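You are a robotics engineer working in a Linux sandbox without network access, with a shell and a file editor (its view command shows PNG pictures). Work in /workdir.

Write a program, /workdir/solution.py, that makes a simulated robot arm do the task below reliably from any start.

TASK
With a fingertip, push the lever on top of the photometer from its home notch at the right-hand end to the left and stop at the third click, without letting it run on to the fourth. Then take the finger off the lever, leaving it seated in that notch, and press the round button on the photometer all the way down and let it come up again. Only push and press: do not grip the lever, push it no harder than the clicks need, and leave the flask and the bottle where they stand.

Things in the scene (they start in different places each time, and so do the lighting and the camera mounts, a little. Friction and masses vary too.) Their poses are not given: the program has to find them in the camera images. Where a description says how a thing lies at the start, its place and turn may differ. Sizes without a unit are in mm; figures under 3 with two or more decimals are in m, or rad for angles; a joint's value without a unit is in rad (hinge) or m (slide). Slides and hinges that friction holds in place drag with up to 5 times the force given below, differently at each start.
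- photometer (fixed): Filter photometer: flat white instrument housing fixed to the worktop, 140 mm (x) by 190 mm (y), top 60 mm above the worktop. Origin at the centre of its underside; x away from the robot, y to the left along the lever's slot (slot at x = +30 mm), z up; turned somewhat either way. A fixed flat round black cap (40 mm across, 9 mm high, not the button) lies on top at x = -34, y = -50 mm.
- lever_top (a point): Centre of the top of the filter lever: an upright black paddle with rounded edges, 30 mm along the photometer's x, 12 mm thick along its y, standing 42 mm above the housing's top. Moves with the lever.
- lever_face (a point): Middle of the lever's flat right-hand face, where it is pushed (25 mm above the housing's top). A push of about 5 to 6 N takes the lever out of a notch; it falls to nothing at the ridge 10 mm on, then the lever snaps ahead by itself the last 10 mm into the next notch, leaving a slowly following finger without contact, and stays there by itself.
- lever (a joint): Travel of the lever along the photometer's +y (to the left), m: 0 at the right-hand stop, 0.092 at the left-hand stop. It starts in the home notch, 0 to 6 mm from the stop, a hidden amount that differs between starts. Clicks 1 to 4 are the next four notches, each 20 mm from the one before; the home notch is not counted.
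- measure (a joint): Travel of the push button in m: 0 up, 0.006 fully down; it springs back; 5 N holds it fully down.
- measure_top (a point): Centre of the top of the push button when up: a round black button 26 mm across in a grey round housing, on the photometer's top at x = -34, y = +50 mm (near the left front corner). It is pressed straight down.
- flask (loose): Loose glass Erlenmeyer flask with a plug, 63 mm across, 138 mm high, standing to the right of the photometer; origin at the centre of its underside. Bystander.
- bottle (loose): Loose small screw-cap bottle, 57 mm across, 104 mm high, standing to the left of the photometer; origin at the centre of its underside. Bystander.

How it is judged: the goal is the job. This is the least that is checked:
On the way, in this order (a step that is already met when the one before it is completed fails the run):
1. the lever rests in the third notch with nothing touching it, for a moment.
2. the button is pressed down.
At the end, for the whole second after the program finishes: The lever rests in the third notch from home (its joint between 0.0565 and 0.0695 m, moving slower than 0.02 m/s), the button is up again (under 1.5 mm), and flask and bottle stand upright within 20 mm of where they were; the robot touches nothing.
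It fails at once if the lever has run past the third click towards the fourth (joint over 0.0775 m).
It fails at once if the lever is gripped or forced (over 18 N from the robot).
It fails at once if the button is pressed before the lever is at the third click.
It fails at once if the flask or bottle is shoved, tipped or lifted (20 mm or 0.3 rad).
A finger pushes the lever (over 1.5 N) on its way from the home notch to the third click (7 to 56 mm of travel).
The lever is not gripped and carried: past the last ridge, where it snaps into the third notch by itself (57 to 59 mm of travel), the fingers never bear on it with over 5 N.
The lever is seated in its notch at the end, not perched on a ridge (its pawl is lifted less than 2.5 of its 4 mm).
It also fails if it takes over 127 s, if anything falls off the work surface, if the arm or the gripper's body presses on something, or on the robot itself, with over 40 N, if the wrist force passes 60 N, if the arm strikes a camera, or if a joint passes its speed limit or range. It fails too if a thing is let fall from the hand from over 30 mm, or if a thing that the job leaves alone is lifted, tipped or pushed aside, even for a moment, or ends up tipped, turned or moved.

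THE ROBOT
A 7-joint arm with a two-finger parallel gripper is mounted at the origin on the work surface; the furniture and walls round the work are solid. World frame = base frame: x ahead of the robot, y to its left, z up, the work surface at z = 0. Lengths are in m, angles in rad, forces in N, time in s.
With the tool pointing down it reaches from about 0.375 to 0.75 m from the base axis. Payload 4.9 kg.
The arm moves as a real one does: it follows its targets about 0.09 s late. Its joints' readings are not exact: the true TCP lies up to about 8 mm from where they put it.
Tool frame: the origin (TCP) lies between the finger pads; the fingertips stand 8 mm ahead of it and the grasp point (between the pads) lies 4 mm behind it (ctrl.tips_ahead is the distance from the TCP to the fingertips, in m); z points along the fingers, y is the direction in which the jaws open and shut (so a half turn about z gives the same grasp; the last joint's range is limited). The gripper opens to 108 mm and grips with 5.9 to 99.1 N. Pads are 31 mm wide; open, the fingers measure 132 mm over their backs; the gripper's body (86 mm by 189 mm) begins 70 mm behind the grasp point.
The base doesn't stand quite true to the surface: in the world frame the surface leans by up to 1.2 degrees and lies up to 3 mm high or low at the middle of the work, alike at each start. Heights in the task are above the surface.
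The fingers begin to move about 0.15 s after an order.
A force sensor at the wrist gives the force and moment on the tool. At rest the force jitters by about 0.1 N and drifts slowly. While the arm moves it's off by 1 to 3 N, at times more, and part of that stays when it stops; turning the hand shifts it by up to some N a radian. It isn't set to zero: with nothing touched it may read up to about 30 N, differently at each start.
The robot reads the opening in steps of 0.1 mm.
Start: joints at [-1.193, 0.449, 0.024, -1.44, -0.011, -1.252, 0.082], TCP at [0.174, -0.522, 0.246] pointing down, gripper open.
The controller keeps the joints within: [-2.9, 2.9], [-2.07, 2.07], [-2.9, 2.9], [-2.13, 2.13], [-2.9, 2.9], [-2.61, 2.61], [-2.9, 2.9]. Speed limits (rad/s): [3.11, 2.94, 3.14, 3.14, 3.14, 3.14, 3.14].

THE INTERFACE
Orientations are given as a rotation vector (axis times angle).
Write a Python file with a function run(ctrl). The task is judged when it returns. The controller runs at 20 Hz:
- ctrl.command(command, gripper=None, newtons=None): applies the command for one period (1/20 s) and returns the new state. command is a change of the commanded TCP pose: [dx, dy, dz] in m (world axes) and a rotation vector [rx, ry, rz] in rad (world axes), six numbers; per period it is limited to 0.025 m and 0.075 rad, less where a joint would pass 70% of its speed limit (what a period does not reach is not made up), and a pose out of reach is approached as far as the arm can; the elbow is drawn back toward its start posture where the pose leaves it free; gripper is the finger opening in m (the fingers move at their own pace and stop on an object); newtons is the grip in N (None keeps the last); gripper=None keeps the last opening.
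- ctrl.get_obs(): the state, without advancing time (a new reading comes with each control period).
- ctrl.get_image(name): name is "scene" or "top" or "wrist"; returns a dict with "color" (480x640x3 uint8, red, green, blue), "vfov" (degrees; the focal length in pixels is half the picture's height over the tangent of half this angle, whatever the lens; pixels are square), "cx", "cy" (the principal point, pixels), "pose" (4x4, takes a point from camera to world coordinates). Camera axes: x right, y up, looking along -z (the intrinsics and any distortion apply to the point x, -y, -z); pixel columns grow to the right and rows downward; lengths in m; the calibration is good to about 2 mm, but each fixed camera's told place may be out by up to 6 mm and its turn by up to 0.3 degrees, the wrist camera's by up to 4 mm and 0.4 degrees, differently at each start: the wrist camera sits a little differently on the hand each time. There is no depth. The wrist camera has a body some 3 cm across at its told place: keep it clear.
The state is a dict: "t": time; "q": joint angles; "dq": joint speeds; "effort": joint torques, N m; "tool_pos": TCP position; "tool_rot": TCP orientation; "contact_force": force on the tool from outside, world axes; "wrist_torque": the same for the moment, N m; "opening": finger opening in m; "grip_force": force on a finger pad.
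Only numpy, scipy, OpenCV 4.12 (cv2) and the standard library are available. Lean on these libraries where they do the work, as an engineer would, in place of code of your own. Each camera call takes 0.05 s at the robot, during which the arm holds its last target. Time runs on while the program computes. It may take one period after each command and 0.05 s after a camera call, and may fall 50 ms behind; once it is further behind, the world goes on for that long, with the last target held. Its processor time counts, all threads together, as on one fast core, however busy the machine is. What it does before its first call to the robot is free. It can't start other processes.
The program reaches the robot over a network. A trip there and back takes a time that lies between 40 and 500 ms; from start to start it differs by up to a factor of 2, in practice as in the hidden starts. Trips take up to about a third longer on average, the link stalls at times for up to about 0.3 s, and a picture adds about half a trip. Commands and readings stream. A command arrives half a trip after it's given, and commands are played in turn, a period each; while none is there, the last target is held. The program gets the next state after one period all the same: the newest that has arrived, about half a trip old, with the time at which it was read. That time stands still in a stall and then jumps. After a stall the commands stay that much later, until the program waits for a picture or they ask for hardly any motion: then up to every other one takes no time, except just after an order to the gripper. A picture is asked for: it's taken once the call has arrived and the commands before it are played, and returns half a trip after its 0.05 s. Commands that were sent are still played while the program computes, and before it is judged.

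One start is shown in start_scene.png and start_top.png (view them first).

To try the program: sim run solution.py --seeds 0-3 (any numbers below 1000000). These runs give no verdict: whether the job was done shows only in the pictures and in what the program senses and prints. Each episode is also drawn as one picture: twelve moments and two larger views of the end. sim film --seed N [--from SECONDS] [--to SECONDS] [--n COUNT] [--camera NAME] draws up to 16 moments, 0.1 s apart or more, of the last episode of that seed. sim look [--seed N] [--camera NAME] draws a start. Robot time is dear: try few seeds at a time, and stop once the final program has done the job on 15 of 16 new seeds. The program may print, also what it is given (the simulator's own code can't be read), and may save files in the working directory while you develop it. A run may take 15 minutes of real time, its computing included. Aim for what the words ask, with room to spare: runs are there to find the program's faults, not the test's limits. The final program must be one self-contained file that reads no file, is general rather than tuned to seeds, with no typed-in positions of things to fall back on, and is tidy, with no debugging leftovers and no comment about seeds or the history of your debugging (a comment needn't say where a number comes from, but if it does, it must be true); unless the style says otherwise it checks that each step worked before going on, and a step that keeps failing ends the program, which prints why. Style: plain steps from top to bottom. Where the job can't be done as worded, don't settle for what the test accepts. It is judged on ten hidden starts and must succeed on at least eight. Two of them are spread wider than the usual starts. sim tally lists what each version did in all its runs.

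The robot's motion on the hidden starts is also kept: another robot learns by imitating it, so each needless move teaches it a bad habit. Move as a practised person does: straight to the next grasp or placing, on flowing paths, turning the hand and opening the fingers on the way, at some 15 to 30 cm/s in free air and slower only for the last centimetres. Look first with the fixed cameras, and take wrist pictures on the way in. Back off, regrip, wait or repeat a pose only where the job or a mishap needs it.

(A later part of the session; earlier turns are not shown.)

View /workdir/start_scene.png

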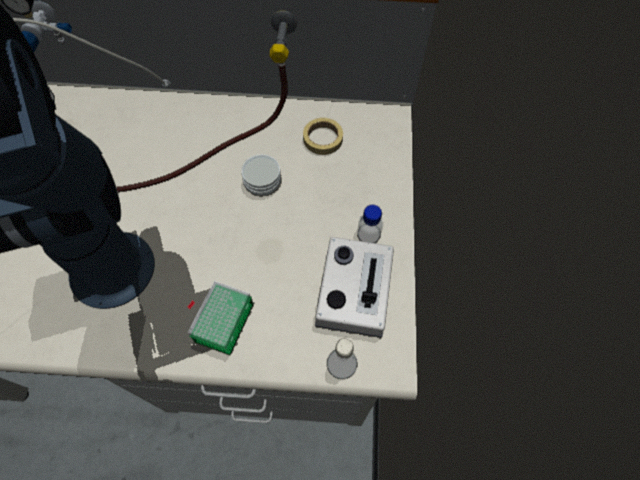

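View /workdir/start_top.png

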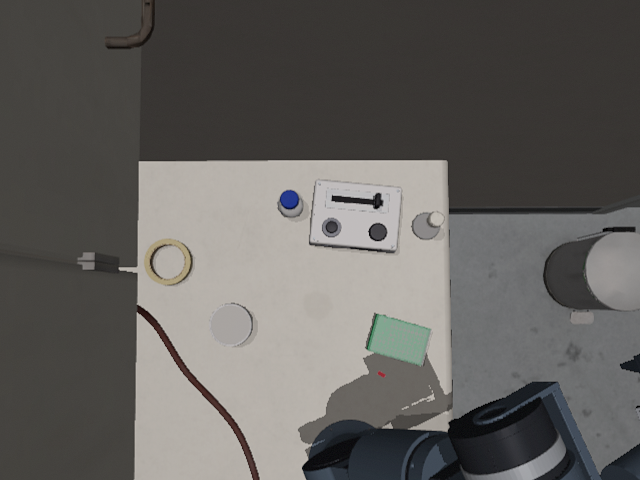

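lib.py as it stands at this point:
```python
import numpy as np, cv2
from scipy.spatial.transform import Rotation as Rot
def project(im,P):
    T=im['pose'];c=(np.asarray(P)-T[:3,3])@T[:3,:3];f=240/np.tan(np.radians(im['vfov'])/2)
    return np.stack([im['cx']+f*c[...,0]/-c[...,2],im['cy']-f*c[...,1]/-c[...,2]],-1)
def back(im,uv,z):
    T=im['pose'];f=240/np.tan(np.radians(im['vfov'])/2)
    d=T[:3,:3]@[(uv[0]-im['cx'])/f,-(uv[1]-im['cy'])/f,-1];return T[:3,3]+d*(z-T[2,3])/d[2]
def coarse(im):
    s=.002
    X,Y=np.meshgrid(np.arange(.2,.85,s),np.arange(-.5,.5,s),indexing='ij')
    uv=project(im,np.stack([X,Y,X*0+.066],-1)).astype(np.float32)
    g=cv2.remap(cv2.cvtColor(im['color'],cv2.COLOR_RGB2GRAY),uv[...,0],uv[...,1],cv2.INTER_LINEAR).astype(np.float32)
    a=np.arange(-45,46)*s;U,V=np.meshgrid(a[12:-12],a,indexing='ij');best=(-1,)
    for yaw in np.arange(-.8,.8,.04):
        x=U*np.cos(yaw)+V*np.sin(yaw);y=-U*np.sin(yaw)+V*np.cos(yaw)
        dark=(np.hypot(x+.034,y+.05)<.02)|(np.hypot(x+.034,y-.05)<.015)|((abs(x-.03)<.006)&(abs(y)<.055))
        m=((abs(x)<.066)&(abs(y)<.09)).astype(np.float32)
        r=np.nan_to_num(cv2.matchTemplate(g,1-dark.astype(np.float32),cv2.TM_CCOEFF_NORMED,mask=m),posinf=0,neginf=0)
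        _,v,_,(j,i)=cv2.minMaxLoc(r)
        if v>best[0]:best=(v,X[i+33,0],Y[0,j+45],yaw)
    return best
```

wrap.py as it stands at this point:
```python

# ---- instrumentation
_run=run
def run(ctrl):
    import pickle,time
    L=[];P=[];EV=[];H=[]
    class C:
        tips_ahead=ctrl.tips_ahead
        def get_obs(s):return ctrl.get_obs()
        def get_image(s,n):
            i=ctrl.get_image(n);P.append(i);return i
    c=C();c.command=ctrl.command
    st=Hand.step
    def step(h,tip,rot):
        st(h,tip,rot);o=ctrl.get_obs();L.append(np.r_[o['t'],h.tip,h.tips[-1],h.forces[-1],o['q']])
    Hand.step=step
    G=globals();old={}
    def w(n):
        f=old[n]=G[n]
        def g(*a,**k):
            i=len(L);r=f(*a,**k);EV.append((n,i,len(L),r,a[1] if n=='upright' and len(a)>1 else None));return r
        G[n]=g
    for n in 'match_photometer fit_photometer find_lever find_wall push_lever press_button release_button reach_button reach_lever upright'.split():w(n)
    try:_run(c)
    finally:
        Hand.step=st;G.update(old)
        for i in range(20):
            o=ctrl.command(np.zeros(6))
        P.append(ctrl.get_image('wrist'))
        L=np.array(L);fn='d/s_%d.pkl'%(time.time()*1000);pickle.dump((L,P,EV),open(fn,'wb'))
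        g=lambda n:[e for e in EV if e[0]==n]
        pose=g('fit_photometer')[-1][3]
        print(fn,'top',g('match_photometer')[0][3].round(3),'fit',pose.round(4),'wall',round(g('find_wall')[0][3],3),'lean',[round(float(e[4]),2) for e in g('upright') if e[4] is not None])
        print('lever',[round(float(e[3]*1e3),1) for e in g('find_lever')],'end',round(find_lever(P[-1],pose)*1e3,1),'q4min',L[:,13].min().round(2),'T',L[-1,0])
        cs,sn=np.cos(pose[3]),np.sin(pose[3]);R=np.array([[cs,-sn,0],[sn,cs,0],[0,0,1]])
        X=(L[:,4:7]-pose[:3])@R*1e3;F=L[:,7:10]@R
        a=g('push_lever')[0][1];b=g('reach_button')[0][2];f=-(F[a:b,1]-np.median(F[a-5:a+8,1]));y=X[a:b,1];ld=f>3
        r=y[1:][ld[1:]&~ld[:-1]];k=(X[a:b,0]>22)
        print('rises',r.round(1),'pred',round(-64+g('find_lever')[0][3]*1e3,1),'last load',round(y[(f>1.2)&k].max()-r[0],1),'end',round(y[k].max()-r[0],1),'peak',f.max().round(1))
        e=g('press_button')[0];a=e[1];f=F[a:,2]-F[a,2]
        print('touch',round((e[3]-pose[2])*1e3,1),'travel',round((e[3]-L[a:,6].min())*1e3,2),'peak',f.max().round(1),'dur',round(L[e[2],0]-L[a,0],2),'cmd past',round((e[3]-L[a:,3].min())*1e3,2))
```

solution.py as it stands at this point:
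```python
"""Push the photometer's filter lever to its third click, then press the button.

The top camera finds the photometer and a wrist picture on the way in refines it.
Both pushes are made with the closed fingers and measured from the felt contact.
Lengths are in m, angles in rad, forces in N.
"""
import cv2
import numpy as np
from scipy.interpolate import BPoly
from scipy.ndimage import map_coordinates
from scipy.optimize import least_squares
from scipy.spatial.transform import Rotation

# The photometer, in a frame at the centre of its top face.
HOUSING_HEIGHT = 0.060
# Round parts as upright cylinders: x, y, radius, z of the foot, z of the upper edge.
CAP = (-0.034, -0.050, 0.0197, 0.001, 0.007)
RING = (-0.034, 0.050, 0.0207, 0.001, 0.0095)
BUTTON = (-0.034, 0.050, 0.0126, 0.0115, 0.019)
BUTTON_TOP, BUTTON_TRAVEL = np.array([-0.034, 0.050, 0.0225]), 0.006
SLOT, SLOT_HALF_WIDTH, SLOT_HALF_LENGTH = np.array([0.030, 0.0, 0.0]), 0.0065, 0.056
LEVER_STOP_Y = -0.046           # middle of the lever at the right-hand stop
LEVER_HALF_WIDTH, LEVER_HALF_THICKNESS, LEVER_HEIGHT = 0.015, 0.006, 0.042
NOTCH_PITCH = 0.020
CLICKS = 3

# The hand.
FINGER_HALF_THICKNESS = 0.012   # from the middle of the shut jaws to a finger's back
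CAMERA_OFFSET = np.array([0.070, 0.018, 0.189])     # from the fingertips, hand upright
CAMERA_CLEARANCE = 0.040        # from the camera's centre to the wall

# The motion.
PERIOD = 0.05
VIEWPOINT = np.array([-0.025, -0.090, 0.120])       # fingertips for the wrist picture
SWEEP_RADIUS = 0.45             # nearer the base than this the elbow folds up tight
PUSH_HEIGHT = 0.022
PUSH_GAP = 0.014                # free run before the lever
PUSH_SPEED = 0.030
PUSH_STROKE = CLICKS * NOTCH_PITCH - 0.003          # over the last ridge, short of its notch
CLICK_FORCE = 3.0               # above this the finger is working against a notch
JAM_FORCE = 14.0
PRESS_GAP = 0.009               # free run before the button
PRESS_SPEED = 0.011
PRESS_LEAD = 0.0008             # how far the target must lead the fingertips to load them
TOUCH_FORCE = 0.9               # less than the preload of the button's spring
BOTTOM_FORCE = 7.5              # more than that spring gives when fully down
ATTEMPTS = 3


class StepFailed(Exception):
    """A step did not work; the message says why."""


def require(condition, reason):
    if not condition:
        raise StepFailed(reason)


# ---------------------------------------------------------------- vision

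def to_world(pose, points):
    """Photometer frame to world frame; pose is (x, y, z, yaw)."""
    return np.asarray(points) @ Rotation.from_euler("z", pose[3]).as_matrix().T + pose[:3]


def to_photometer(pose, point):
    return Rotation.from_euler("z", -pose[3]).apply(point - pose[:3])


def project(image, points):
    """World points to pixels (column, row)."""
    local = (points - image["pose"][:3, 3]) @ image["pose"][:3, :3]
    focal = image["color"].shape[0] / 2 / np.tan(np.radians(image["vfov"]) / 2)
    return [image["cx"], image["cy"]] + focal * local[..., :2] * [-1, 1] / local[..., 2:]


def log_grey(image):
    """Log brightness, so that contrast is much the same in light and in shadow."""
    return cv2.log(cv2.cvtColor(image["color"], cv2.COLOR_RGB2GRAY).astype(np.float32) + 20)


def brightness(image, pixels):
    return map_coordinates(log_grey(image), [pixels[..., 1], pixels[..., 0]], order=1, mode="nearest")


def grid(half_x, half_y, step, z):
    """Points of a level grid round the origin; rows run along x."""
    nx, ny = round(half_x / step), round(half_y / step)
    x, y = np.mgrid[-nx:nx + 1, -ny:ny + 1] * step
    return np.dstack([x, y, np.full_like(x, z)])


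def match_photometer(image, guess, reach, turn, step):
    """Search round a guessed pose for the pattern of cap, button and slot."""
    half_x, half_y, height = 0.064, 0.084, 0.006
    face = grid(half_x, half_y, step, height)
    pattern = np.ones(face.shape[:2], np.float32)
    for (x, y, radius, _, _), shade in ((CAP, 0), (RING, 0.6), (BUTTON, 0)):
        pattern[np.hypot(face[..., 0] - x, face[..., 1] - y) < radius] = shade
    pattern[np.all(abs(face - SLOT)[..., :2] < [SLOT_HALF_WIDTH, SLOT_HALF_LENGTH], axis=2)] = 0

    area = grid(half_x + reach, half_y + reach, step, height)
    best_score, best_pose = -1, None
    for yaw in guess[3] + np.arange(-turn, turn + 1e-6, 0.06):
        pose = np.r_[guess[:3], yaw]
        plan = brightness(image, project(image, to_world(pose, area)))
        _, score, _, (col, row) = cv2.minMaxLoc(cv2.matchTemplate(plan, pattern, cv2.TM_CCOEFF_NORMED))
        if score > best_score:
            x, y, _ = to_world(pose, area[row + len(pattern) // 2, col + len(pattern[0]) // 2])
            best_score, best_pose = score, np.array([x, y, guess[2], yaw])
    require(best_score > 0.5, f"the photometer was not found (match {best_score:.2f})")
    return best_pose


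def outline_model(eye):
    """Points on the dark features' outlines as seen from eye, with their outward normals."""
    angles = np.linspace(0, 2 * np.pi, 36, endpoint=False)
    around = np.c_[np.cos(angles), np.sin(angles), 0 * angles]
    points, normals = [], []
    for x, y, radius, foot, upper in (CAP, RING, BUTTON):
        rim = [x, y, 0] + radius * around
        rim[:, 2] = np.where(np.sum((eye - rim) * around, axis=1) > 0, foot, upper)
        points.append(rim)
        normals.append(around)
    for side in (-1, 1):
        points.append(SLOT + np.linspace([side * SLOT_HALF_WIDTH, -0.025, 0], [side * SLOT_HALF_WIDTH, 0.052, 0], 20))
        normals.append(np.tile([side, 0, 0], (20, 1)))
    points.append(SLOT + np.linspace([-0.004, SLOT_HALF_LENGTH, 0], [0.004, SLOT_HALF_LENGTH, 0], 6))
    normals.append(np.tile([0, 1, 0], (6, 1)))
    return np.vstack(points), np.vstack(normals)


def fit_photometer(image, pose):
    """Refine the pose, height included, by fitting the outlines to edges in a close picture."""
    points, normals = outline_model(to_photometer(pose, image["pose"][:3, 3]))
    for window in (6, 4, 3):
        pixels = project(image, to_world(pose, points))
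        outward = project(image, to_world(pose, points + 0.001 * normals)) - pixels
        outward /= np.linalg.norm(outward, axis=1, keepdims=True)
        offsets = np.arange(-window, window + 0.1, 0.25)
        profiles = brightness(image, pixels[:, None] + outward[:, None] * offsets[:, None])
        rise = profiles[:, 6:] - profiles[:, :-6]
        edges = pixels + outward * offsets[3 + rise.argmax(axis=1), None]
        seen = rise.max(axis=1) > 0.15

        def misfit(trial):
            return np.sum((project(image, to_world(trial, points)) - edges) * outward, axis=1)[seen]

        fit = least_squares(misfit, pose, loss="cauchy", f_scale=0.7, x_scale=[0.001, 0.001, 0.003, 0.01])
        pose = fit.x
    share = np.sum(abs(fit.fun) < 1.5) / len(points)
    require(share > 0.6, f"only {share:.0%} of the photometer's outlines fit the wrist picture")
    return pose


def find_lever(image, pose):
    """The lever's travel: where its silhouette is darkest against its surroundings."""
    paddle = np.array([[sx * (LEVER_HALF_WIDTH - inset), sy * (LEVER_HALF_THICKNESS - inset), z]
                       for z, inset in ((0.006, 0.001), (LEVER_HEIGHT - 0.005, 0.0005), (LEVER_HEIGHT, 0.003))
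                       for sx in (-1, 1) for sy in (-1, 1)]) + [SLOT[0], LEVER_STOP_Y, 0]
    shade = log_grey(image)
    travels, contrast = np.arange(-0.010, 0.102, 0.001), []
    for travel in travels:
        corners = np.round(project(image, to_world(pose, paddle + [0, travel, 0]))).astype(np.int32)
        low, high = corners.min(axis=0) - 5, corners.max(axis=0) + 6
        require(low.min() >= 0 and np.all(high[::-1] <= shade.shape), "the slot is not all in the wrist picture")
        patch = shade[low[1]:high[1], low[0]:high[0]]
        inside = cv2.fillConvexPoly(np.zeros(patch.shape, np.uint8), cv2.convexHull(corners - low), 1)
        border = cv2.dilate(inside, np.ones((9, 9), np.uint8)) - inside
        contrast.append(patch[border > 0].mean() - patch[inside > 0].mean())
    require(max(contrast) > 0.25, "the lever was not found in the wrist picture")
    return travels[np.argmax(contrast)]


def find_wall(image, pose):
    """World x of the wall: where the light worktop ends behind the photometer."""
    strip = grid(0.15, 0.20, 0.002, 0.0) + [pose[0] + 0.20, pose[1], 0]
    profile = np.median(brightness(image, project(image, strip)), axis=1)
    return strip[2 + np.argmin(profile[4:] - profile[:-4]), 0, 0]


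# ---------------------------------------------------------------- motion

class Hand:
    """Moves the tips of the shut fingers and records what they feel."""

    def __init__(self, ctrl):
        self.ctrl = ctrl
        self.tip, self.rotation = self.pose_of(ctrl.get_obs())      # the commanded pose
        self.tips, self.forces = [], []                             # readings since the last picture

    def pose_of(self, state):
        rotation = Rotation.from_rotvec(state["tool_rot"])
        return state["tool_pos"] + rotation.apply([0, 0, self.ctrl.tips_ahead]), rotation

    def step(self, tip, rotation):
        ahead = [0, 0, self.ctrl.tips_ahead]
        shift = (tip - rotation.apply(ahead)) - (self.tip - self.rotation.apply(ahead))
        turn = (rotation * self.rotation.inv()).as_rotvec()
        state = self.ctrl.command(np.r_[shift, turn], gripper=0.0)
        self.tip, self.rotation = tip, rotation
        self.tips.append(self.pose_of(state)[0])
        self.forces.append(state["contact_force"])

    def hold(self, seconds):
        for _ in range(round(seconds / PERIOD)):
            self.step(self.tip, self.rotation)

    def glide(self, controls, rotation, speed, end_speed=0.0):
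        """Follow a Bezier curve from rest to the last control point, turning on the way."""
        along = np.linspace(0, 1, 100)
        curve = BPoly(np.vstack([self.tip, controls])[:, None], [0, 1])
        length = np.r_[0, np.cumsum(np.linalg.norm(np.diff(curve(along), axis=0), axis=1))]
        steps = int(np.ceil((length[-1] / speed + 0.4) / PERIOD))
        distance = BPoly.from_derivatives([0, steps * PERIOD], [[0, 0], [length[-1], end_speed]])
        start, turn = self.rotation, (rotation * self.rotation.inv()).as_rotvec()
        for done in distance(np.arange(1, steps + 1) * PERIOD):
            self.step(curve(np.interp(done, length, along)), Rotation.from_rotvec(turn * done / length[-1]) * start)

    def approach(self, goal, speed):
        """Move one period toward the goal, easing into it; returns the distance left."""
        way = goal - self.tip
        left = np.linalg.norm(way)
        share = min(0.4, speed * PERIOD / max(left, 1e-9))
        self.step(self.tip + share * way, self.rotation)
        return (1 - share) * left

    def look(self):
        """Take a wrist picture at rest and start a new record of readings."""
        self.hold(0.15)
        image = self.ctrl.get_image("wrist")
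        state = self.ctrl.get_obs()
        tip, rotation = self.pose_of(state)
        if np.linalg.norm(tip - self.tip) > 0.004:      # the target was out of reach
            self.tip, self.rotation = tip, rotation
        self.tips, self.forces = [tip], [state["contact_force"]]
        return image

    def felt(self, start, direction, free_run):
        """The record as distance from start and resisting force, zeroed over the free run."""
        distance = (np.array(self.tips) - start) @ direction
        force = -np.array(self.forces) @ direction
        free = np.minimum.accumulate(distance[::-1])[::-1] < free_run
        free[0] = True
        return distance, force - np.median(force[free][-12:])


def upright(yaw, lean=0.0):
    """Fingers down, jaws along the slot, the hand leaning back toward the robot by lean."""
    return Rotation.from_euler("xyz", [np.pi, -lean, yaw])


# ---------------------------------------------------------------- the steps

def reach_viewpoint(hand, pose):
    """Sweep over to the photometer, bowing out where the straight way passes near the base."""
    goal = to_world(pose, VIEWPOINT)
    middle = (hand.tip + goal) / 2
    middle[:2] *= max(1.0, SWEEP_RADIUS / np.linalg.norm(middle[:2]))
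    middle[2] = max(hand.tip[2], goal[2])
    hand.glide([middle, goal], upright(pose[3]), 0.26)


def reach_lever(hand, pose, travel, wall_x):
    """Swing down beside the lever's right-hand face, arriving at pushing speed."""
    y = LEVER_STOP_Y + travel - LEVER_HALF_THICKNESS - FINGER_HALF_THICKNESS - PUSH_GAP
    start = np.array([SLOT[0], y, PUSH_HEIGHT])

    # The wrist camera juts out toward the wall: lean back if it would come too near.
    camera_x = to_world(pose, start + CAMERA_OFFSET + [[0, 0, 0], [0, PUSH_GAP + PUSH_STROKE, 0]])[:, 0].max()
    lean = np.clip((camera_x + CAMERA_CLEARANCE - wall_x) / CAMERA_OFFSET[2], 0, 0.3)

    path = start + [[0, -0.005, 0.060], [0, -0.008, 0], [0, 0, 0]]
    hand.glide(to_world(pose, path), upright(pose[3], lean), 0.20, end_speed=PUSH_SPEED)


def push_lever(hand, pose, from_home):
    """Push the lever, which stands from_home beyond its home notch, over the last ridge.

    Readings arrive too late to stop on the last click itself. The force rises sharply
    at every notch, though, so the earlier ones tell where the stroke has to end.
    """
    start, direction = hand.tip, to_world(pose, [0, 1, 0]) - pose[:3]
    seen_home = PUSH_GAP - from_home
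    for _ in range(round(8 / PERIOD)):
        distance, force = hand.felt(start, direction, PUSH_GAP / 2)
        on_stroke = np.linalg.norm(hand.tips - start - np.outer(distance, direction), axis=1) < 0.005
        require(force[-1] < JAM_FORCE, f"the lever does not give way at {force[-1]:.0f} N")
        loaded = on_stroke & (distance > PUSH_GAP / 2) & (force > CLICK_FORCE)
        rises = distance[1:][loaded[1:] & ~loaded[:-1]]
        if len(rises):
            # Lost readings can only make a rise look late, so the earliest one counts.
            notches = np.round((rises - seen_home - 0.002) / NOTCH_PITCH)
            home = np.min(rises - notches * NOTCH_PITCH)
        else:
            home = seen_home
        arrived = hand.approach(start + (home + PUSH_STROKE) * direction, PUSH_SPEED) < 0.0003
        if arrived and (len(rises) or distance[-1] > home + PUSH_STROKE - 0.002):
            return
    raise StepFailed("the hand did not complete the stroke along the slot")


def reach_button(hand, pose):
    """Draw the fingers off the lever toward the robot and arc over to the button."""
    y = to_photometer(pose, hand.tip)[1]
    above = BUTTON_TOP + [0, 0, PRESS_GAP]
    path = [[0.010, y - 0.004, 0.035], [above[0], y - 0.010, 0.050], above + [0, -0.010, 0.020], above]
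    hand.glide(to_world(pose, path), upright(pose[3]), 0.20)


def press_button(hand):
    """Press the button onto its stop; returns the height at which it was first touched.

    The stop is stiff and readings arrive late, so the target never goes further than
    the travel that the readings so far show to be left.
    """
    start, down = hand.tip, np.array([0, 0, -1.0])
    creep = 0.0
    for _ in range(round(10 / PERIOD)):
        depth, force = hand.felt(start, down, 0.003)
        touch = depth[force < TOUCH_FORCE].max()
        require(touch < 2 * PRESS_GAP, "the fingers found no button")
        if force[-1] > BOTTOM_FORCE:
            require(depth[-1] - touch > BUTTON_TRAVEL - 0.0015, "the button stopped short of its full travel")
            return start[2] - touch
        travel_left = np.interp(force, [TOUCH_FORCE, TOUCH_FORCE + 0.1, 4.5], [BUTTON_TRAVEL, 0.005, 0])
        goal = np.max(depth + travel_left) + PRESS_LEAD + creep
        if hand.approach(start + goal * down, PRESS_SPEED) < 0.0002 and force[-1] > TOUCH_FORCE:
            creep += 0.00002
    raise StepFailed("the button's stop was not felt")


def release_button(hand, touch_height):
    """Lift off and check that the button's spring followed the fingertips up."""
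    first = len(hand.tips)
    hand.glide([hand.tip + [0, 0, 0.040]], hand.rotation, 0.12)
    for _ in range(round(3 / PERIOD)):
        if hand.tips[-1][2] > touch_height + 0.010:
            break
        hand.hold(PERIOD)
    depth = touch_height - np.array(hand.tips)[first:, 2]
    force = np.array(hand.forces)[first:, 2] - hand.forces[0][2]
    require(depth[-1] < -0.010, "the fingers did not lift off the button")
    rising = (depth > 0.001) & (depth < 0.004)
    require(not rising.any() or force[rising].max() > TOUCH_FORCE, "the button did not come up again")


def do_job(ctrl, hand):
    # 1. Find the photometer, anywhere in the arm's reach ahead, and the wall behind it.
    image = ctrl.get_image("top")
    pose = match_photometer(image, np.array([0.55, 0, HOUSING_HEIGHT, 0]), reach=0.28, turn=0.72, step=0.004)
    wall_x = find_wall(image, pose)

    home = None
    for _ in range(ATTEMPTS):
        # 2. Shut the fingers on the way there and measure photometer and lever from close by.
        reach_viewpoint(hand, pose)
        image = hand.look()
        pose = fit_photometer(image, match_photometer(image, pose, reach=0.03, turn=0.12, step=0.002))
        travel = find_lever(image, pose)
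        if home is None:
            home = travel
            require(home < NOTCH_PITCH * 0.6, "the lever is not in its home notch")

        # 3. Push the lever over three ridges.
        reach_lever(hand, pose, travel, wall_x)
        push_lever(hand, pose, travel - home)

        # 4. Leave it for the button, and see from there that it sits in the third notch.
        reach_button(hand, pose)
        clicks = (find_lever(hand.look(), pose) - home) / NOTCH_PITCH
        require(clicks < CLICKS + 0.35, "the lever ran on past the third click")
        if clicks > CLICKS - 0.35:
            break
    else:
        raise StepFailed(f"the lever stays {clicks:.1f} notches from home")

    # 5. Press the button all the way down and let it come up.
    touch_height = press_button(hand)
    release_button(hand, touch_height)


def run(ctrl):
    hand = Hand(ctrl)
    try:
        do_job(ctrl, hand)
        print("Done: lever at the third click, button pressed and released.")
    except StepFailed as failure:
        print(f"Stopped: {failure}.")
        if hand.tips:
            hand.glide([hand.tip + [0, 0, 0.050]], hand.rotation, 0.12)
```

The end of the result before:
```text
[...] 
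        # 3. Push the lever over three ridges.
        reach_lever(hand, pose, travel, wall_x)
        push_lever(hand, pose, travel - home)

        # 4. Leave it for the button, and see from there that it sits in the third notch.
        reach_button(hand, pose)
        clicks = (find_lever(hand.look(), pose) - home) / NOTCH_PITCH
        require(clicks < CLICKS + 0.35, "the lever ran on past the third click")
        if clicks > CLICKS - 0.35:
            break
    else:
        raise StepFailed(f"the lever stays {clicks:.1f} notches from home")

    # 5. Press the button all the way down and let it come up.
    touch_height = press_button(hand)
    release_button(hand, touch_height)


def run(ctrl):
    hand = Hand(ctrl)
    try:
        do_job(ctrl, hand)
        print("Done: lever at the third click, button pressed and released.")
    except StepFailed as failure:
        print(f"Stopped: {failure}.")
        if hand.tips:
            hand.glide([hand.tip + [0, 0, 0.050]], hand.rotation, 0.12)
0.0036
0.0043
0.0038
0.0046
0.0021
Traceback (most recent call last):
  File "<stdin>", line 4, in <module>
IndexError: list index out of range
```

```bash
cd /workdir; python3 - <<'E'
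s=open('solution.py').read()
s=s.replace('''0, 0.3)

    path''','''0, 0.3)
    start[2] += 0.02 * lean     # leaning lowers the gripper's body over the flask

    path''')
s=s.replace('''        free = np.minimum.accumulate(distance[::-1])[::-1] < free_run
''','''        free = distance < free_run
''')
s=s.replace('''# The photometer, in a frame at the centre of its top face.
HOUSING_HEIGHT = 0.060
# Round parts as upright cylinders: x, y, radius, z of the foot, z of the upper edge.
''','''# The photometer, in a frame at the centre of its top face.
# Its round parts are upright cylinders: x, y, radius, z of the foot, z of the upper edge.
HOUSING_HEIGHT = 0.060
''')
open('solution.py','w').write(s)
w=open('wrap.py').read()
w=w.replace("    try:_run(c)","    S0=ctrl.get_image('scene')\n    try:_run(c)").replace("pickle.dump((L,P,EV),open(fn,'wb'))","pickle.dump((L,P,EV),open(fn,'wb'));pickle.dump((S0,ctrl.get_image('scene')),open(fn.replace('s_','b_'),'wb'))")
open('wrap.py','w').write(w)
E
cat solution.py wrap.py > t1.py; sim run t1.py --seeds 100-107 | grep -v drawn
```

```text
seed 100: ran (16.89 s)
  peaks (forces smoothed over 0.04 s; joint_speed as a share of its limit): {'wrist_N': 13.14, 'joint_speed': 0.19}
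  printed:
    Done: lever at the third click, button pressed and released.
    d/s_1799218123966.pkl top [ 0.503 -0.     0.06  -0.54 ] fit [ 0.5043  0.0033  0.0611 -0.5376] wall 0.665 lean [0.0]
    lever [5.0, 64.0] end 64.0 q4min -1.92 T 13.0833
    rises [-58.5 -38.6 -18.4] pred -59.0 last load 51.1 end 56.8 peak 8.0
    touch 22.7 travel 6.54 peak 13.4 dur 2.55 cmd past 7.54
seed 101: ran (18.91 s)
  peaks (forces smoothed over 0.04 s; joint_speed as a share of its limit): {'wrist_N': 13.5, 'joint_speed': 0.21}
  printed:
    Done: lever at the third click, button pressed and released.
    d/s_1799218126216.pkl top [0.556 0.147 0.06  0.18 ] fit [0.5537 0.1401 0.0605 0.2003] wall 0.67 lean [0.17]
    lever [5.0, 64.0] end 63.0 q4min -1.84 T 14.7833
    rises [-59.3 -39.3 -19.2] pred -59.0 last load 52.4 end 57.0 peak 9.0
    touch 22.5 travel 6.54 peak 13.6 dur 2.95 cmd past 7.61
seed 102: ran (17.94 s)
  peaks (forces smoothed over 0.04 s; joint_speed as a share of its limit): {'wrist_N': 12.05, 'joint_speed': 0.2}
  printed:
    Done: lever at the third click, button pressed and released.
    d/s_1799218123622.pkl top [ 0.571  0.023  0.06  -0.06 ] fit [ 0.5659  0.0128  0.0568 -0.0847] wall 0.675 lean [0.17]
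    lever [6.0, 65.0] end 64.0 q4min -1.77 T 13.7583
    rises [-58.8 -38.6 -18.7] pred -58.0 last load 49.3 end 56.8 peak 7.0
    touch 26.6 travel 6.31 peak 12.1 dur 2.24 cmd past 7.31
seed 103: ran (17.77 s)
  peaks (forces smoothed over 0.04 s; joint_speed as a share of its limit): {'wrist_N': 13.16, 'joint_speed': 0.17}
  printed:
    Done: lever at the third click, button pressed and released.
    d/s_1799218125710.pkl top [ 0.467 -0.011  0.06   0.18 ] fit [ 0.4626 -0.0276  0.061   0.1964] wall 0.669 lean [0.0]
    lever [2.0, 61.0] end 61.0 q4min -2.02 T 13.5833
    rises [-60.1 -40.3 -20. ] pred -62.0 last load 49.7 end 56.6 peak 7.7
    touch 23.2 travel 6.24 peak 13.3 dur 2.4 cmd past 7.02
seed 104: ran (18.39 s)
  peaks (forces smoothed over 0.04 s; joint_speed as a share of its limit): {'wrist_N': 12.94, 'joint_speed': 0.2}
  printed:
    Done: lever at the third click, button pressed and released.
    d/s_1799218168278.pkl top [ 0.469  0.091  0.06  -0.54 ] fit [ 0.4738  0.0839  0.0609 -0.5747] wall 0.661 lean [0.0]
    lever [6.0, 65.0] end 65.0 q4min -2.03 T 14.2083
    rises [-58.6 -38.4 -18.4] pred -58.0 last load 52.2 end 56.9 peak 9.1
    touch 22.3 travel 6.35 peak 13.2 dur 2.7 cmd past 7.28
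seed 105: ran (19.01 s)
  peaks (forces smoothed over 0.04 s; joint_speed as a share of its limit): {'wrist_N': 14.34, 'joint_speed': 0.19}
  printed:
    Done: lever at the third click, button pressed and released.
    d/s_1799218174637.pkl top [0.518 0.144 0.06  0.   ] fit [ 0.5134  0.1272  0.0604 -0.0061] wall 0.674 lean [0.0]
    lever [4.0, 63.0] end 63.0 q4min -1.89 T 15.0083
    rises [-56.6 -36.5 -16.7] pred -60.0 last load 52.5 end 57.0 peak 9.5
    touch 22.6 travel 6.49 peak 14.2 dur 3.3 cmd past 7.58
seed 106: ran (19.04 s)
  peaks (forces smoothed over 0.04 s; joint_speed as a share of its limit): {'wrist_N': 16.01, 'joint_speed': 0.19}
  printed:
    Done: lever at the third click, button pressed and released.
    d/s_1799218175606.pkl top [0.478 0.1   0.06  0.   ] fit [ 0.4796  0.0991  0.0624 -0.034 ] wall 0.666 lean [0.0]
    lever [2.0, 61.0] end 61.0 q4min -1.93 T 14.8833
    rises [-61.5 -41.7 -21.8] pred -62.0 last load 47.9 end 56.5 peak 7.1
    touch 21.1 travel 6.61 peak 16.2 dur 3.18 cmd past 7.69
seed 107: ran (19.5 s)
  peaks (forces smoothed over 0.04 s; joint_speed as a share of its limit): {'wrist_N': 14.15, 'joint_speed': 0.18}
  printed:
    Stopped: the button did not come up again.
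    d/s_1799218176678.pkl top [0.51  0.152 0.06  0.36 ] fit [0.5112 0.1503 0.0588 0.3437] wall 0.67 lean [0.0]
    lever [2.0, 61.0] end 61.0 q4min -1.87 T 15.3083
    rises [-61.7 -41.9 -21.6] pred -62.0 last load 47.4 end 56.5 peak 7.9
    touch 24.3 travel 6.47 peak 14.1 dur 2.6 cmd past 7.48
8 run
```

```bash
cd /workdir; python3 - <<'E'
import pickle,glob,numpy as np,cv2
from lib import back
for f in ['d/s_1799218176678.pkl','d/s_1799218175606.pkl']:
  L,P,EV=pickle.load(open(f,'rb'))
  e=[e for e in EV if e[0]=='press_button'][0];a=e[1]
  for l in L[e[2]-14:]:print(l[0],round((e[3]-l[3])*1e3,2),round((e[3]-l[6])*1e3,2),round(l[9]-L[a,9],1),end=' | ')
  print()
D=pickle.load(open(sorted(glob.glob('d/cap*'))[0],'rb'))
g=lambda n:(255*(D[n]['color'][...,::-1]/255.)**.5).astype('u1')
cv2.imwrite('m.png',cv2.resize(np.vstack([np.hstack([g('top'),g('scene')]),np.hstack([g('wrist'),g('wrist')*0])]),None,fx=1.5,fy=1.5))
E
```

View /workdir/m.png

```text
12.8 6.88 4.6 3.7 | 12.85 6.91 4.91 3.9 | 12.9083 6.93 5.21 4.1 | 12.9583 6.95 5.44 3.9 | 13.0083 6.98 5.69 4.4 | 13.0583 7.01 5.93 4.6 | 13.1083 7.04 6.11 4.6 | 13.1583 7.09 6.21 4.6 | 13.2 7.17 6.29 4.7 | 13.25 7.26 6.34 6.7 | 13.3 7.34 6.35 7.1 | 13.3583 7.4 6.34 6.7 | 13.4083 7.44 6.34 7.2 | 13.4583 7.48 6.35 7.5 | 13.5083 6.97 6.36 7.9 | 13.5583 5.53 6.37 8.2 | 13.6083 3.32 6.37 8.6 | 13.6583 0.46 6.39 9.1 | 13.7083 -2.89 6.4 9.5 | 13.75 -6.6 6.41 10.1 | 13.8083 -10.53 6.43 11.5 | 13.85 -14.52 6.44 12.2 | 13.9 -18.44 6.45 13.1 | 13.95 -22.15 6.47 13.7 | 14.0083 -25.51 6.47 14.1 | 14.0583 -28.36 6.45 12.0 | 14.1083 -30.58 6.31 5.7 | 14.1583 -32.01 5.68 3.9 | 14.2 -32.52 4.39 3.0 | 14.2583 -32.52 1.35 0.9 | 14.2917 -32.52 -0.87 -0.8 | 14.3583 -32.52 -5.94 -0.5 | 14.4 -32.52 -9.46 -1.0 | 14.4583 -32.52 -14.5 -0.3 | 14.4917 -33.02 -17.34 -0.1 | 14.5583 -34.44 -22.58 -0.0 | 14.6 -36.64 -25.48 -0.0 | 14.6583 -39.52 -28.89 0.0 | 14.7083 -42.95 -31.12 0.2 | 14.7583 -46.81 -32.52 0.3 | 14.8083 -50.97 -33.11 0.1 | 14.8583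 -55.32 -33.18 -0.3 | 14.9083 -59.73 -33.2 -0.3 | 14.9583 -64.07 -33.23 -0.3 | 15.0083 -68.23 -33.3 -0.3 | 15.0583 -72.09 -33.39 -0.3 | 15.1083 -75.52 -33.63 -0.6 | 15.1583 -78.4 -34.46 -0.7 | 15.2 -80.61 -35.93 -1.1 | 15.2583 -82.02 -39.16 -1.1 | 15.3083 -82.52 -42.77 -0.4 | 
13.1917 6.99 5.72 4.4 | 13.2417 7.01 5.98 4.5 | 13.2917 7.03 6.14 4.9 | 13.3333 7.1 6.21 4.7 | 13.3917 7.19 6.28 4.9 | 13.4417 7.27 6.32 4.8 | 13.4917 7.35 6.39 5.0 | 13.5333 7.43 6.42 5.5 | 13.5833 7.5 6.42 6.1 | 13.6417 7.54 6.43 6.5 | 13.6917 7.59 6.44 6.8 | 13.7417 7.62 6.46 7.2 | 13.7917 7.66 6.45 7.3 | 13.8417 7.69 6.46 7.8 | 13.875 7.18 6.44 7.9 | 13.9333 5.75 6.47 8.6 | 13.9917 3.53 6.5 9.5 | 14.0417 0.68 6.51 10.7 | 14.0917 -2.68 6.53 11.8 | 14.1417 -6.39 6.56 12.6 | 14.1917 -10.31 6.56 13.4 | 14.2417 -14.3 6.57 14.2 | 14.2917 -18.23 6.58 14.8 | 14.3417 -21.94 6.6 15.3 | 14.3917 -25.29 6.6 15.8 | 14.4333 -28.15 6.61 16.2 | 14.4833 -30.36 6.59 15.2 | 14.5417 -31.8 6.47 8.9 | 14.5917 -32.31 5.96 4.1 | 14.6417 -32.31 4.51 3.1 | 14.6917 -32.31 2.01 2.1 | 14.7417 -32.31 -1.24 -0.3 | 14.7917 -32.31 -5.0 -0.1 | 14.8417 -32.31 -9.17 0.4 | 14.8833 -32.31 -12.78 0.7 |
```

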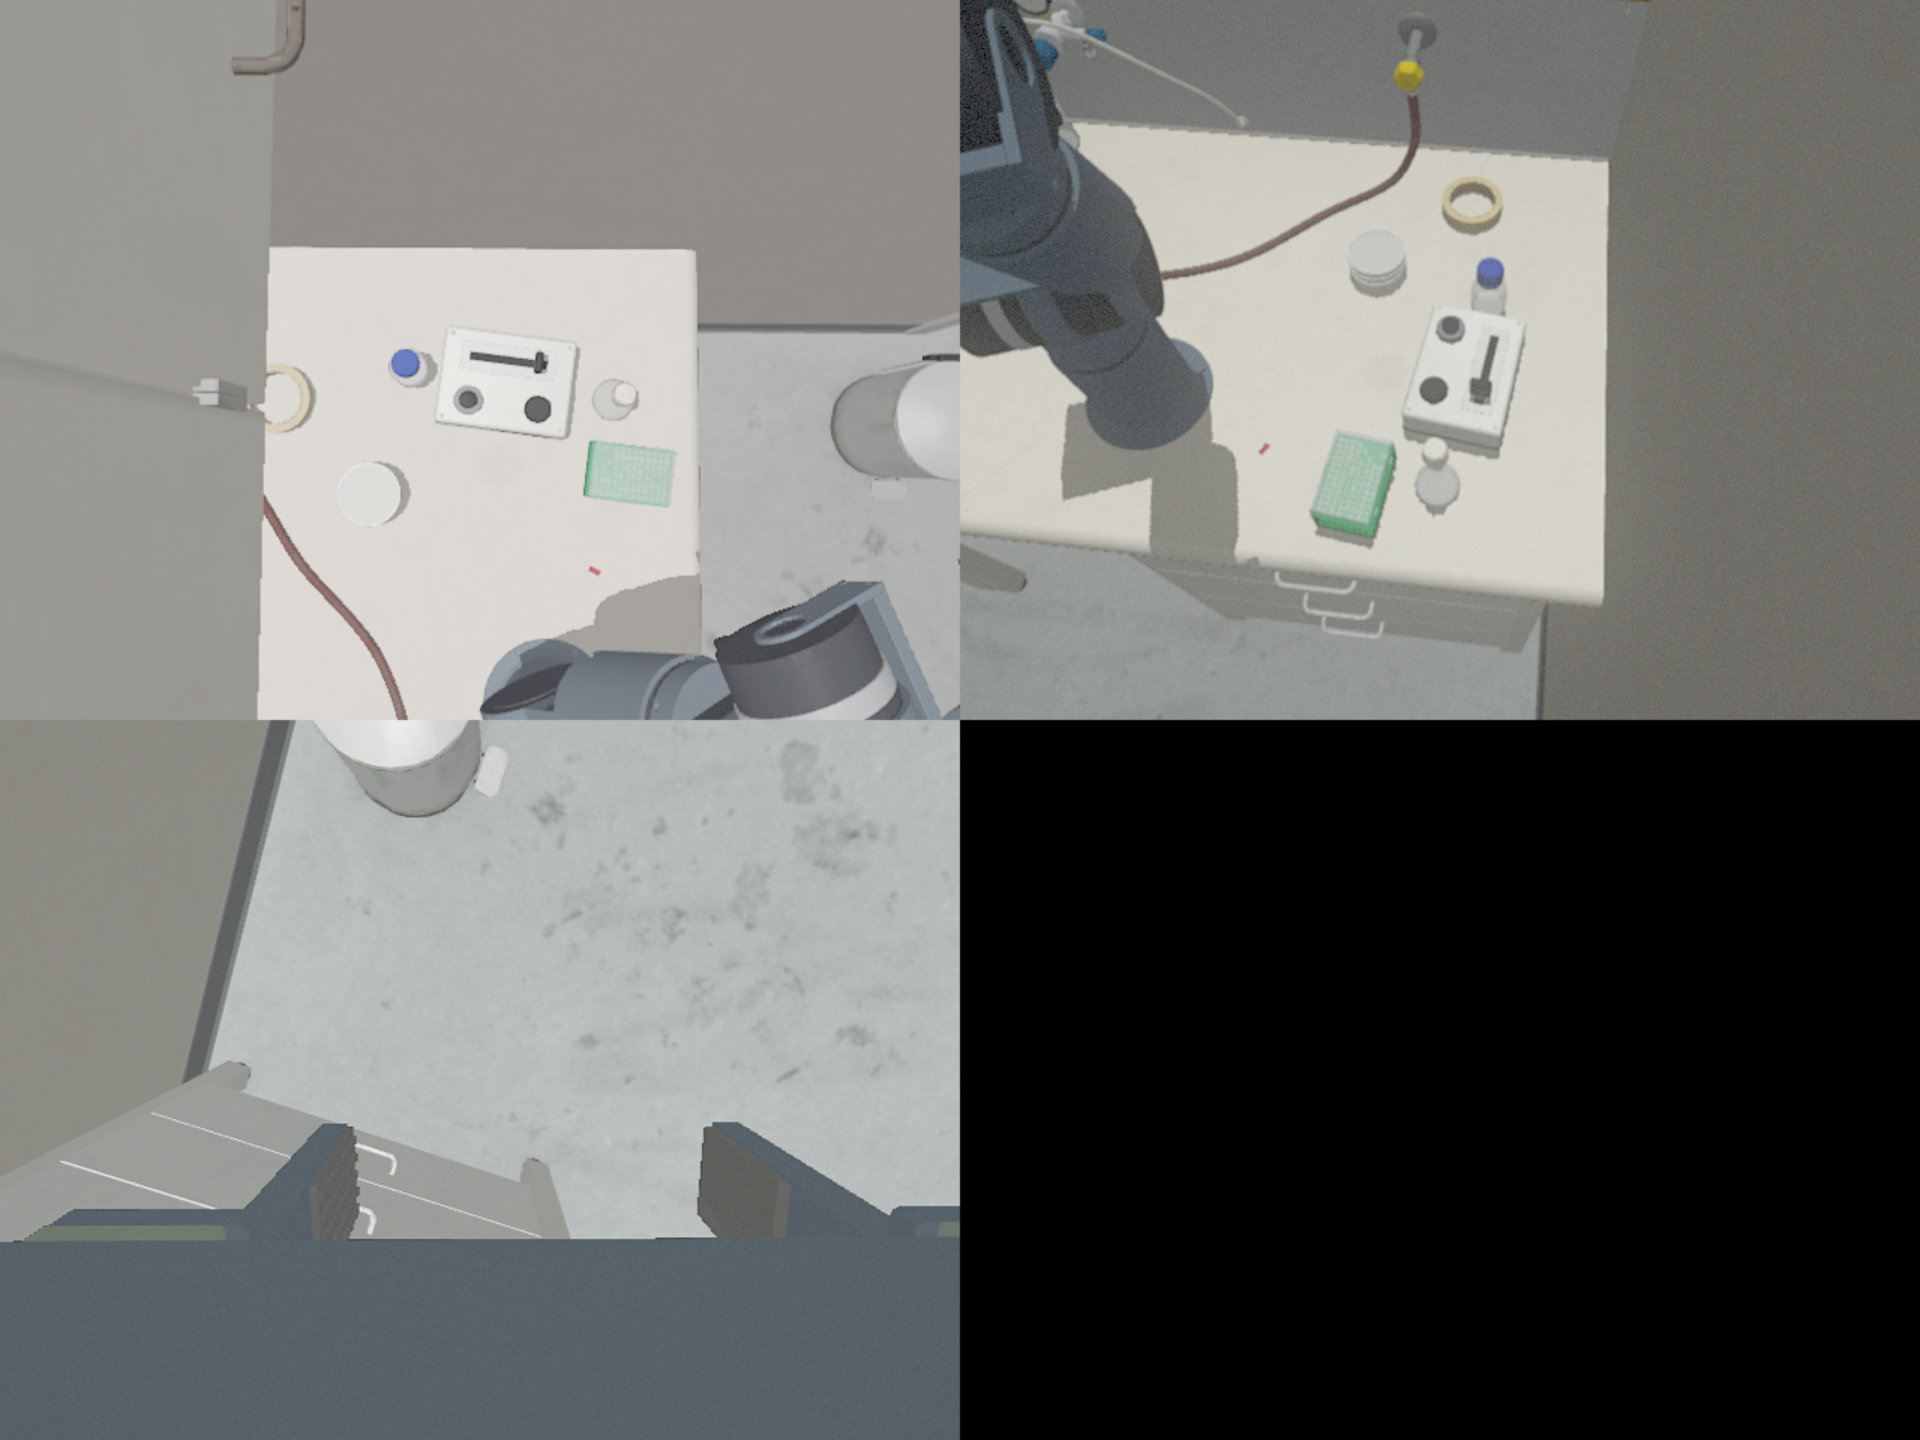

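```bash
cd /workdir; python3 - <<'E'
import pickle,glob,numpy as np
from lib import back
D=pickle.load(open(sorted(glob.glob('d/cap*'))[0],'rb'))
for z in (-.6,-.7,-.75,-.8,-.85,-.9):print(z,back(D['top'],(500,215.5),z)[0].round(3),back(D['wrist'],(178,0),z)[0].round(3),back(D['wrist'],(123,237),z)[0].round(3),back(D['scene'],(391,440),z)[0].round(3))
E
for i in $(seq 200 223); do sim look --seed $i --camera top >/dev/null; done; python3 - <<'E'
import cv2,glob,os,numpy as np
F=sorted(glob.glob('pics/look_*'),key=os.path.getmtime)[-24:]
I=[cv2.imread(f)[130:350,150:470] for f in F]
cv2.imwrite('m.png',np.vstack([np.hstack(I[i:i+6]) for i in range(0,24,6)]))
E
```

View /workdir/m.png

```text
-0.6 0.644 0.595 0.594 0.651
-0.7 0.658 0.632 0.631 0.66
-0.75 0.665 0.651 0.649 0.664
-0.8 0.672 0.669 0.668 0.669
-0.85 0.679 0.688 0.687 0.673
-0.9 0.686 0.707 0.705 0.678
```

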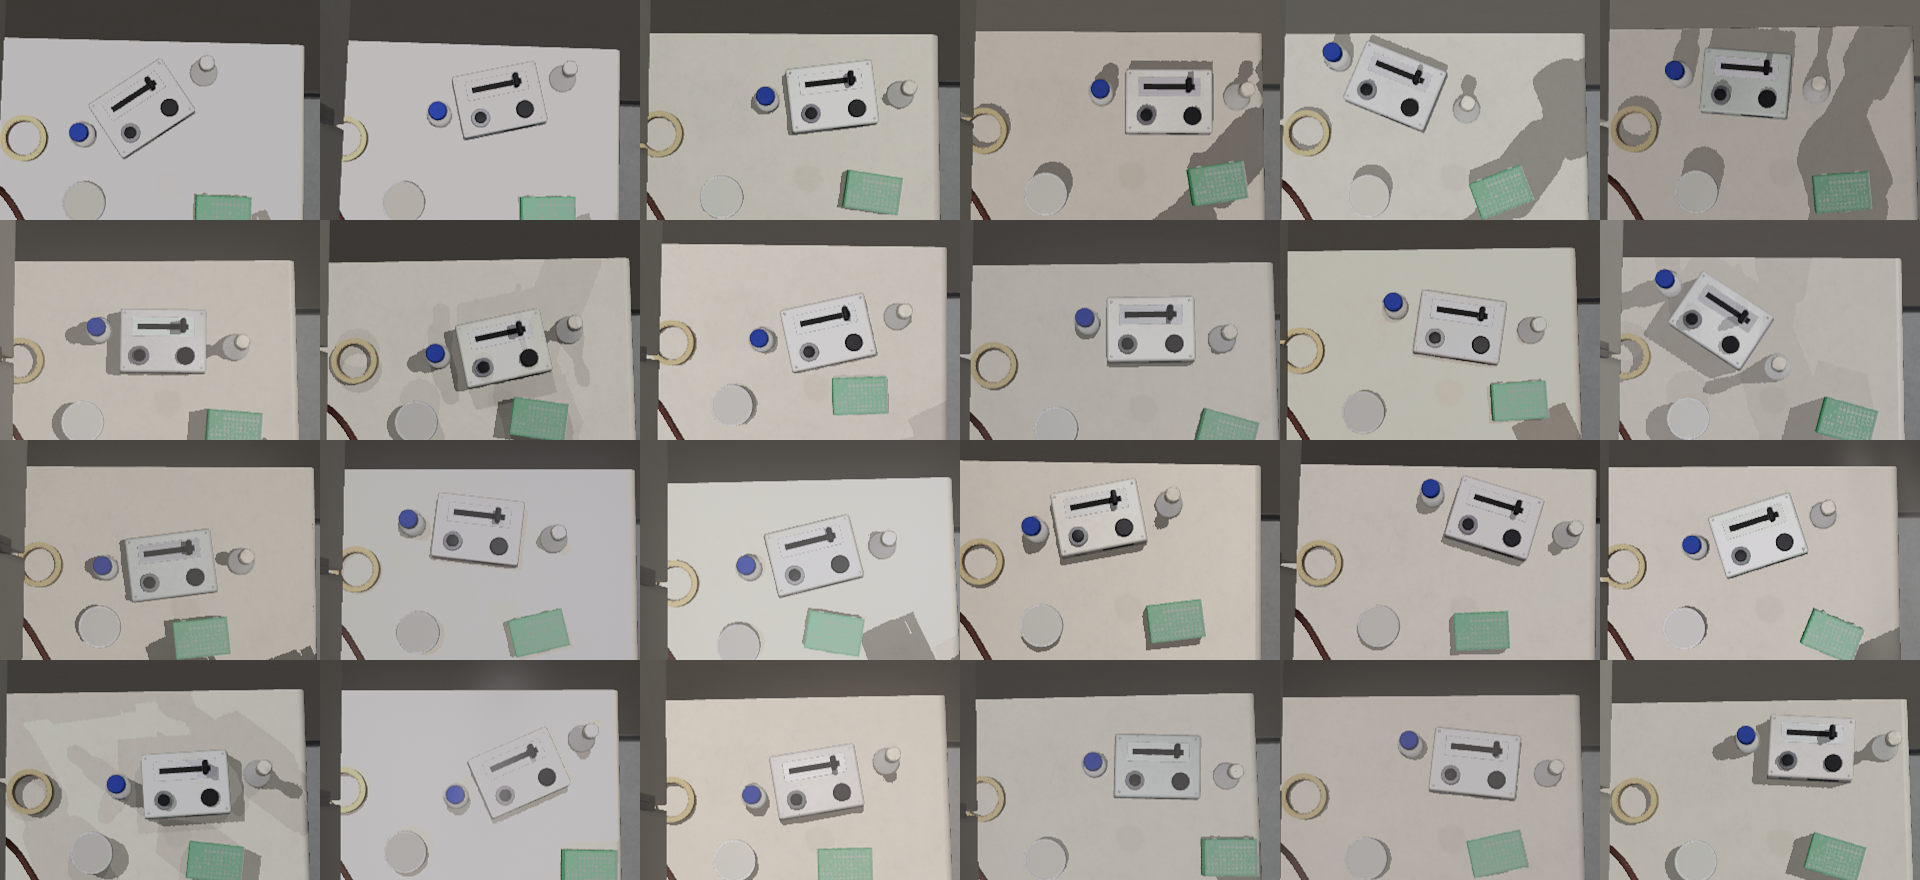

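```bash
cd /workdir; python3 - <<'E'
s=open('solution.py').read()
def rep(a,b):
    global s
    assert a in s,a
    s=s.replace(a,b)
a=s.index("# The hand.");b=s.index("# The motion.")
s=s[:a]+'''# The hand, in the tool frame with the origin at the tips of the shut fingers.
FINGER_HALF_WIDTH, FINGER_HALF_THICKNESS = 0.0155, 0.012
JUTTING_POINTS = np.array([[0.043, -0.095, -0.082],     # front corners of the gripper's body
                           [0.043, 0.095, -0.082],
                           [0.070, -0.018, -0.189]])    # wrist camera
JUTTING_RADII = np.array([0.0, 0.0, 0.015])
WALL_CLEARANCE = 0.020

'''+s[b:]
rep('''def find_wall(image, pose):
    """World x of the wall: where the light worktop ends behind the photometer."""
    strip = grid(0.15, 0.20, 0.002, 0.0) + [pose[0] + 0.20, pose[1], 0]
    profile = np.median(brightness(image, project(image, strip)), axis=1)
''','''def find_wall(image, pose):
    """Distance along world x from the photometer's centre to where the light worktop ends."""
    strip = grid(0.15, 0.20, 0.002, 0.0) + [0.22, 0, 0]
    profile = np.median(brightness(image, project(image, strip + [pose[0], pose[1], 0])), axis=1)
''')
a=s.index("    def glide");b=s.index("    def approach")
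s=s[:a]+'''    def glide(self, controls, speed, rotation=None, turned=None, end_speed=0.0):
        """Follow a Bezier curve from rest to the last control point, turning on the way.

        turned gives the share of the turn that belongs to each control point.
        """
        start = self.rotation
        turn = np.zeros(3) if rotation is None else (rotation * start.inv()).as_rotvec()
        shares = np.ones(len(controls)) if turned is None else turned
        curve = BPoly(np.c_[np.vstack([self.tip, controls]), np.r_[0, shares]][:, None], [0, 1])
        along = np.linspace(0, 1, 100)
        pieces = np.diff(curve(along), axis=0)
        turning = abs(pieces[:, 3]) * np.linalg.norm(turn) * 0.25       # a radian takes as long as 0.25 m
        length = np.r_[0, np.cumsum(np.maximum(np.linalg.norm(pieces[:, :3], axis=1), turning))]
        steps = int(np.ceil((length[-1] / speed + 0.4) / PERIOD))
        distance = BPoly.from_derivatives([0, steps * PERIOD], [[0, 0], [length[-1], end_speed]])
        for point in curve(np.interp(distance(np.arange(1, steps + 1) * PERIOD), length, along)):
            self.step(point[:3], Rotation.from_rotvec(turn * point[3]) * start)

'''+s[b:]
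a=s.index("def upright");b=s.index("def push_lever")
s=s[:a]+'''def fingers_down(yaw, lean=0.0):
    """The hand turned to yaw and leaning back toward the robot by lean."""
    return Rotation.from_euler("xyz", [np.pi, -lean, yaw])


def overreach(tip_x, rotation, wall_x):
    """How far the hand's foremost part comes into the clearance kept to the wall."""
    foremost = tip_x + np.max(rotation.apply(JUTTING_POINTS)[:, 0] + JUTTING_RADII)
    return max(0.0, foremost + WALL_CLEARANCE - wall_x)


# ---------------------------------------------------------------- the steps

def reach_viewpoint(hand, pose, wall_x):
    """Sweep over to the photometer, bowing out where the straight way passes near the base."""
    goal, rotation = to_world(pose, VIEWPOINT), fingers_down(pose[3])
    goal[0] -= overreach(goal[0], rotation, wall_x)
    middle = (hand.tip + goal) / 2
    middle[:2] *= max(1.0, SWEEP_RADIUS / np.linalg.norm(middle[:2]))
    middle[2] = max(hand.tip[2], goal[2])
    hand.glide([middle, goal], 0.26, rotation, turned=[0.5, 1])


def reach_lever(hand, pose, travel, wall_x):
    """Swing down beside the lever's right-hand face, arriving at pushing speed."""
    start = np.array([SLOT[0], LEVER_STOP_Y + travel - LEVER_HALF_THICKNESS - PUSH_GAP, PUSH_HEIGHT])

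    # Upright and square to the lever, unless the hand must lean or twist away from the wall.
    tip_x = to_world(pose, start + [[0, -0.020, 0], [0, PUSH_STROKE, 0]])[:, 0].max()
    for lean, twist in sorted(product(np.linspace(0, 0.36, 13), np.linspace(0, pose[3], 9)),
                              key=lambda option: np.hypot(*option)):
        rotation = fingers_down(pose[3] - twist, lean)
        if overreach(tip_x, rotation, wall_x) == 0:
            break
    require(overreach(tip_x, rotation, wall_x) < WALL_CLEARANCE * 0.75, "the lever is too near the wall")
    start[1] -= FINGER_HALF_THICKNESS * np.cos(twist) + FINGER_HALF_WIDTH * abs(np.sin(twist))
    start[2] += 0.02 * lean     # leaning lowers the gripper's body over the flask

    path = start + [[0, -0.005, 0.060], [0, -0.008, 0], [0, 0, 0]]
    hand.glide(to_world(pose, path), 0.20, rotation, end_speed=PUSH_SPEED)


'''+s[b:]
rep("hand.glide(to_world(pose, path), upright(pose[3]), 0.20)","hand.glide(to_world(pose, path), 0.20, fingers_down(pose[3]), turned=[0, 0.6, 1, 1])")
rep("[0, 0, 0.040]], hand.rotation, 0.12)","[0, 0, 0.040]], 0.12)")
rep("[0, 0, 0.050]], hand.rotation, 0.12)","[0, 0, 0.050]], 0.12)")
rep('''    force = np.array(hand.forces)[first:, 2] - hand.forces[0][2]
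    require(depth[-1] < -0.010, "the fingers did not lift off the button")
''','''    require(depth[-1] < -0.010, "the fingers did not lift off the button")
    force = np.array(hand.forces)[first:, 2]
    force -= force[depth < 0].min()
''')
rep("turn=0.72","turn=0.96")
rep("wall_x = find_wall","wall_gap = find_wall")
rep("reach_viewpoint(hand, pose)\n","reach_viewpoint(hand, pose, pose[0] + wall_gap)\n")
rep("reach_lever(hand, pose, travel, wall_x)\n","reach_lever(hand, pose, travel, pose[0] + wall_gap)\n")
rep("import cv2\n","from itertools import product\n\nimport cv2\n")
open('solution.py','w').write(s)
w=open('wrap.py').read()
w=w.replace(" upright'"," '").replace("round(g('find_wall')[0][3],3),'lean',[round(float(e[4]),2) for e in g('upright') if e[4] is not None])","round(g('find_wall')[0][3]+pose[0],3),'lean,yaw',RR[g('push_lever')[0][1]].as_euler('xyz')[1:].round(2),'wallgap',round(min(g('find_wall')[0][3]+pose[0]-l[1]-max(r.apply(JUTTING_POINTS)[:,0]+JUTTING_RADII) for l,r in zip(L,RR)),3),'maxturn',round(max((b*a.inv()).magnitude() for a,b in zip(RR,RR[1:])),3))")
w=w.replace("H=[]","RR=[]").replace("st(h,tip,rot);","st(h,tip,rot);RR.append(rot);")
open('wrap.py','w').write(w)
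E
cat solution.py > t2.py; cat >> t2.py <<'E'
_w=find_wall
def find_wall(i,p):return _w(i,p)-.04
E
cat wrap.py >> t2.py; sim run t2.py --seeds 200
```

```text
seed 200: ran (17.82 s, 0.07 s of it while the program computed)
  peaks (forces smoothed over 0.04 s; joint_speed as a share of its limit): {'wrist_N': 14.54, 'joint_speed': 0.3}
  printed:
    Done: lever at the third click, button pressed and released.
    d/s_1799218526373.pkl top [0.506 0.135 0.06  0.6  ] fit [0.5099 0.1355 0.0587 0.603 ] wall 0.63 lean,yaw [-0.33  0.15] wallgap 0.018 maxturn 0.046
    lever [4.0, 62.0] end 62.0 q4min -1.96 T 13.925
    rises [-69.2 -49.9 -29.5] pred -60.0 last load 51.8 end 56.2 peak 8.9
    touch 24.6 travel 6.49 peak 14.3 dur 2.36 cmd past 7.46
seed 200 drawn, picture: /workdir/pics/film_26_200.png
1 run
```

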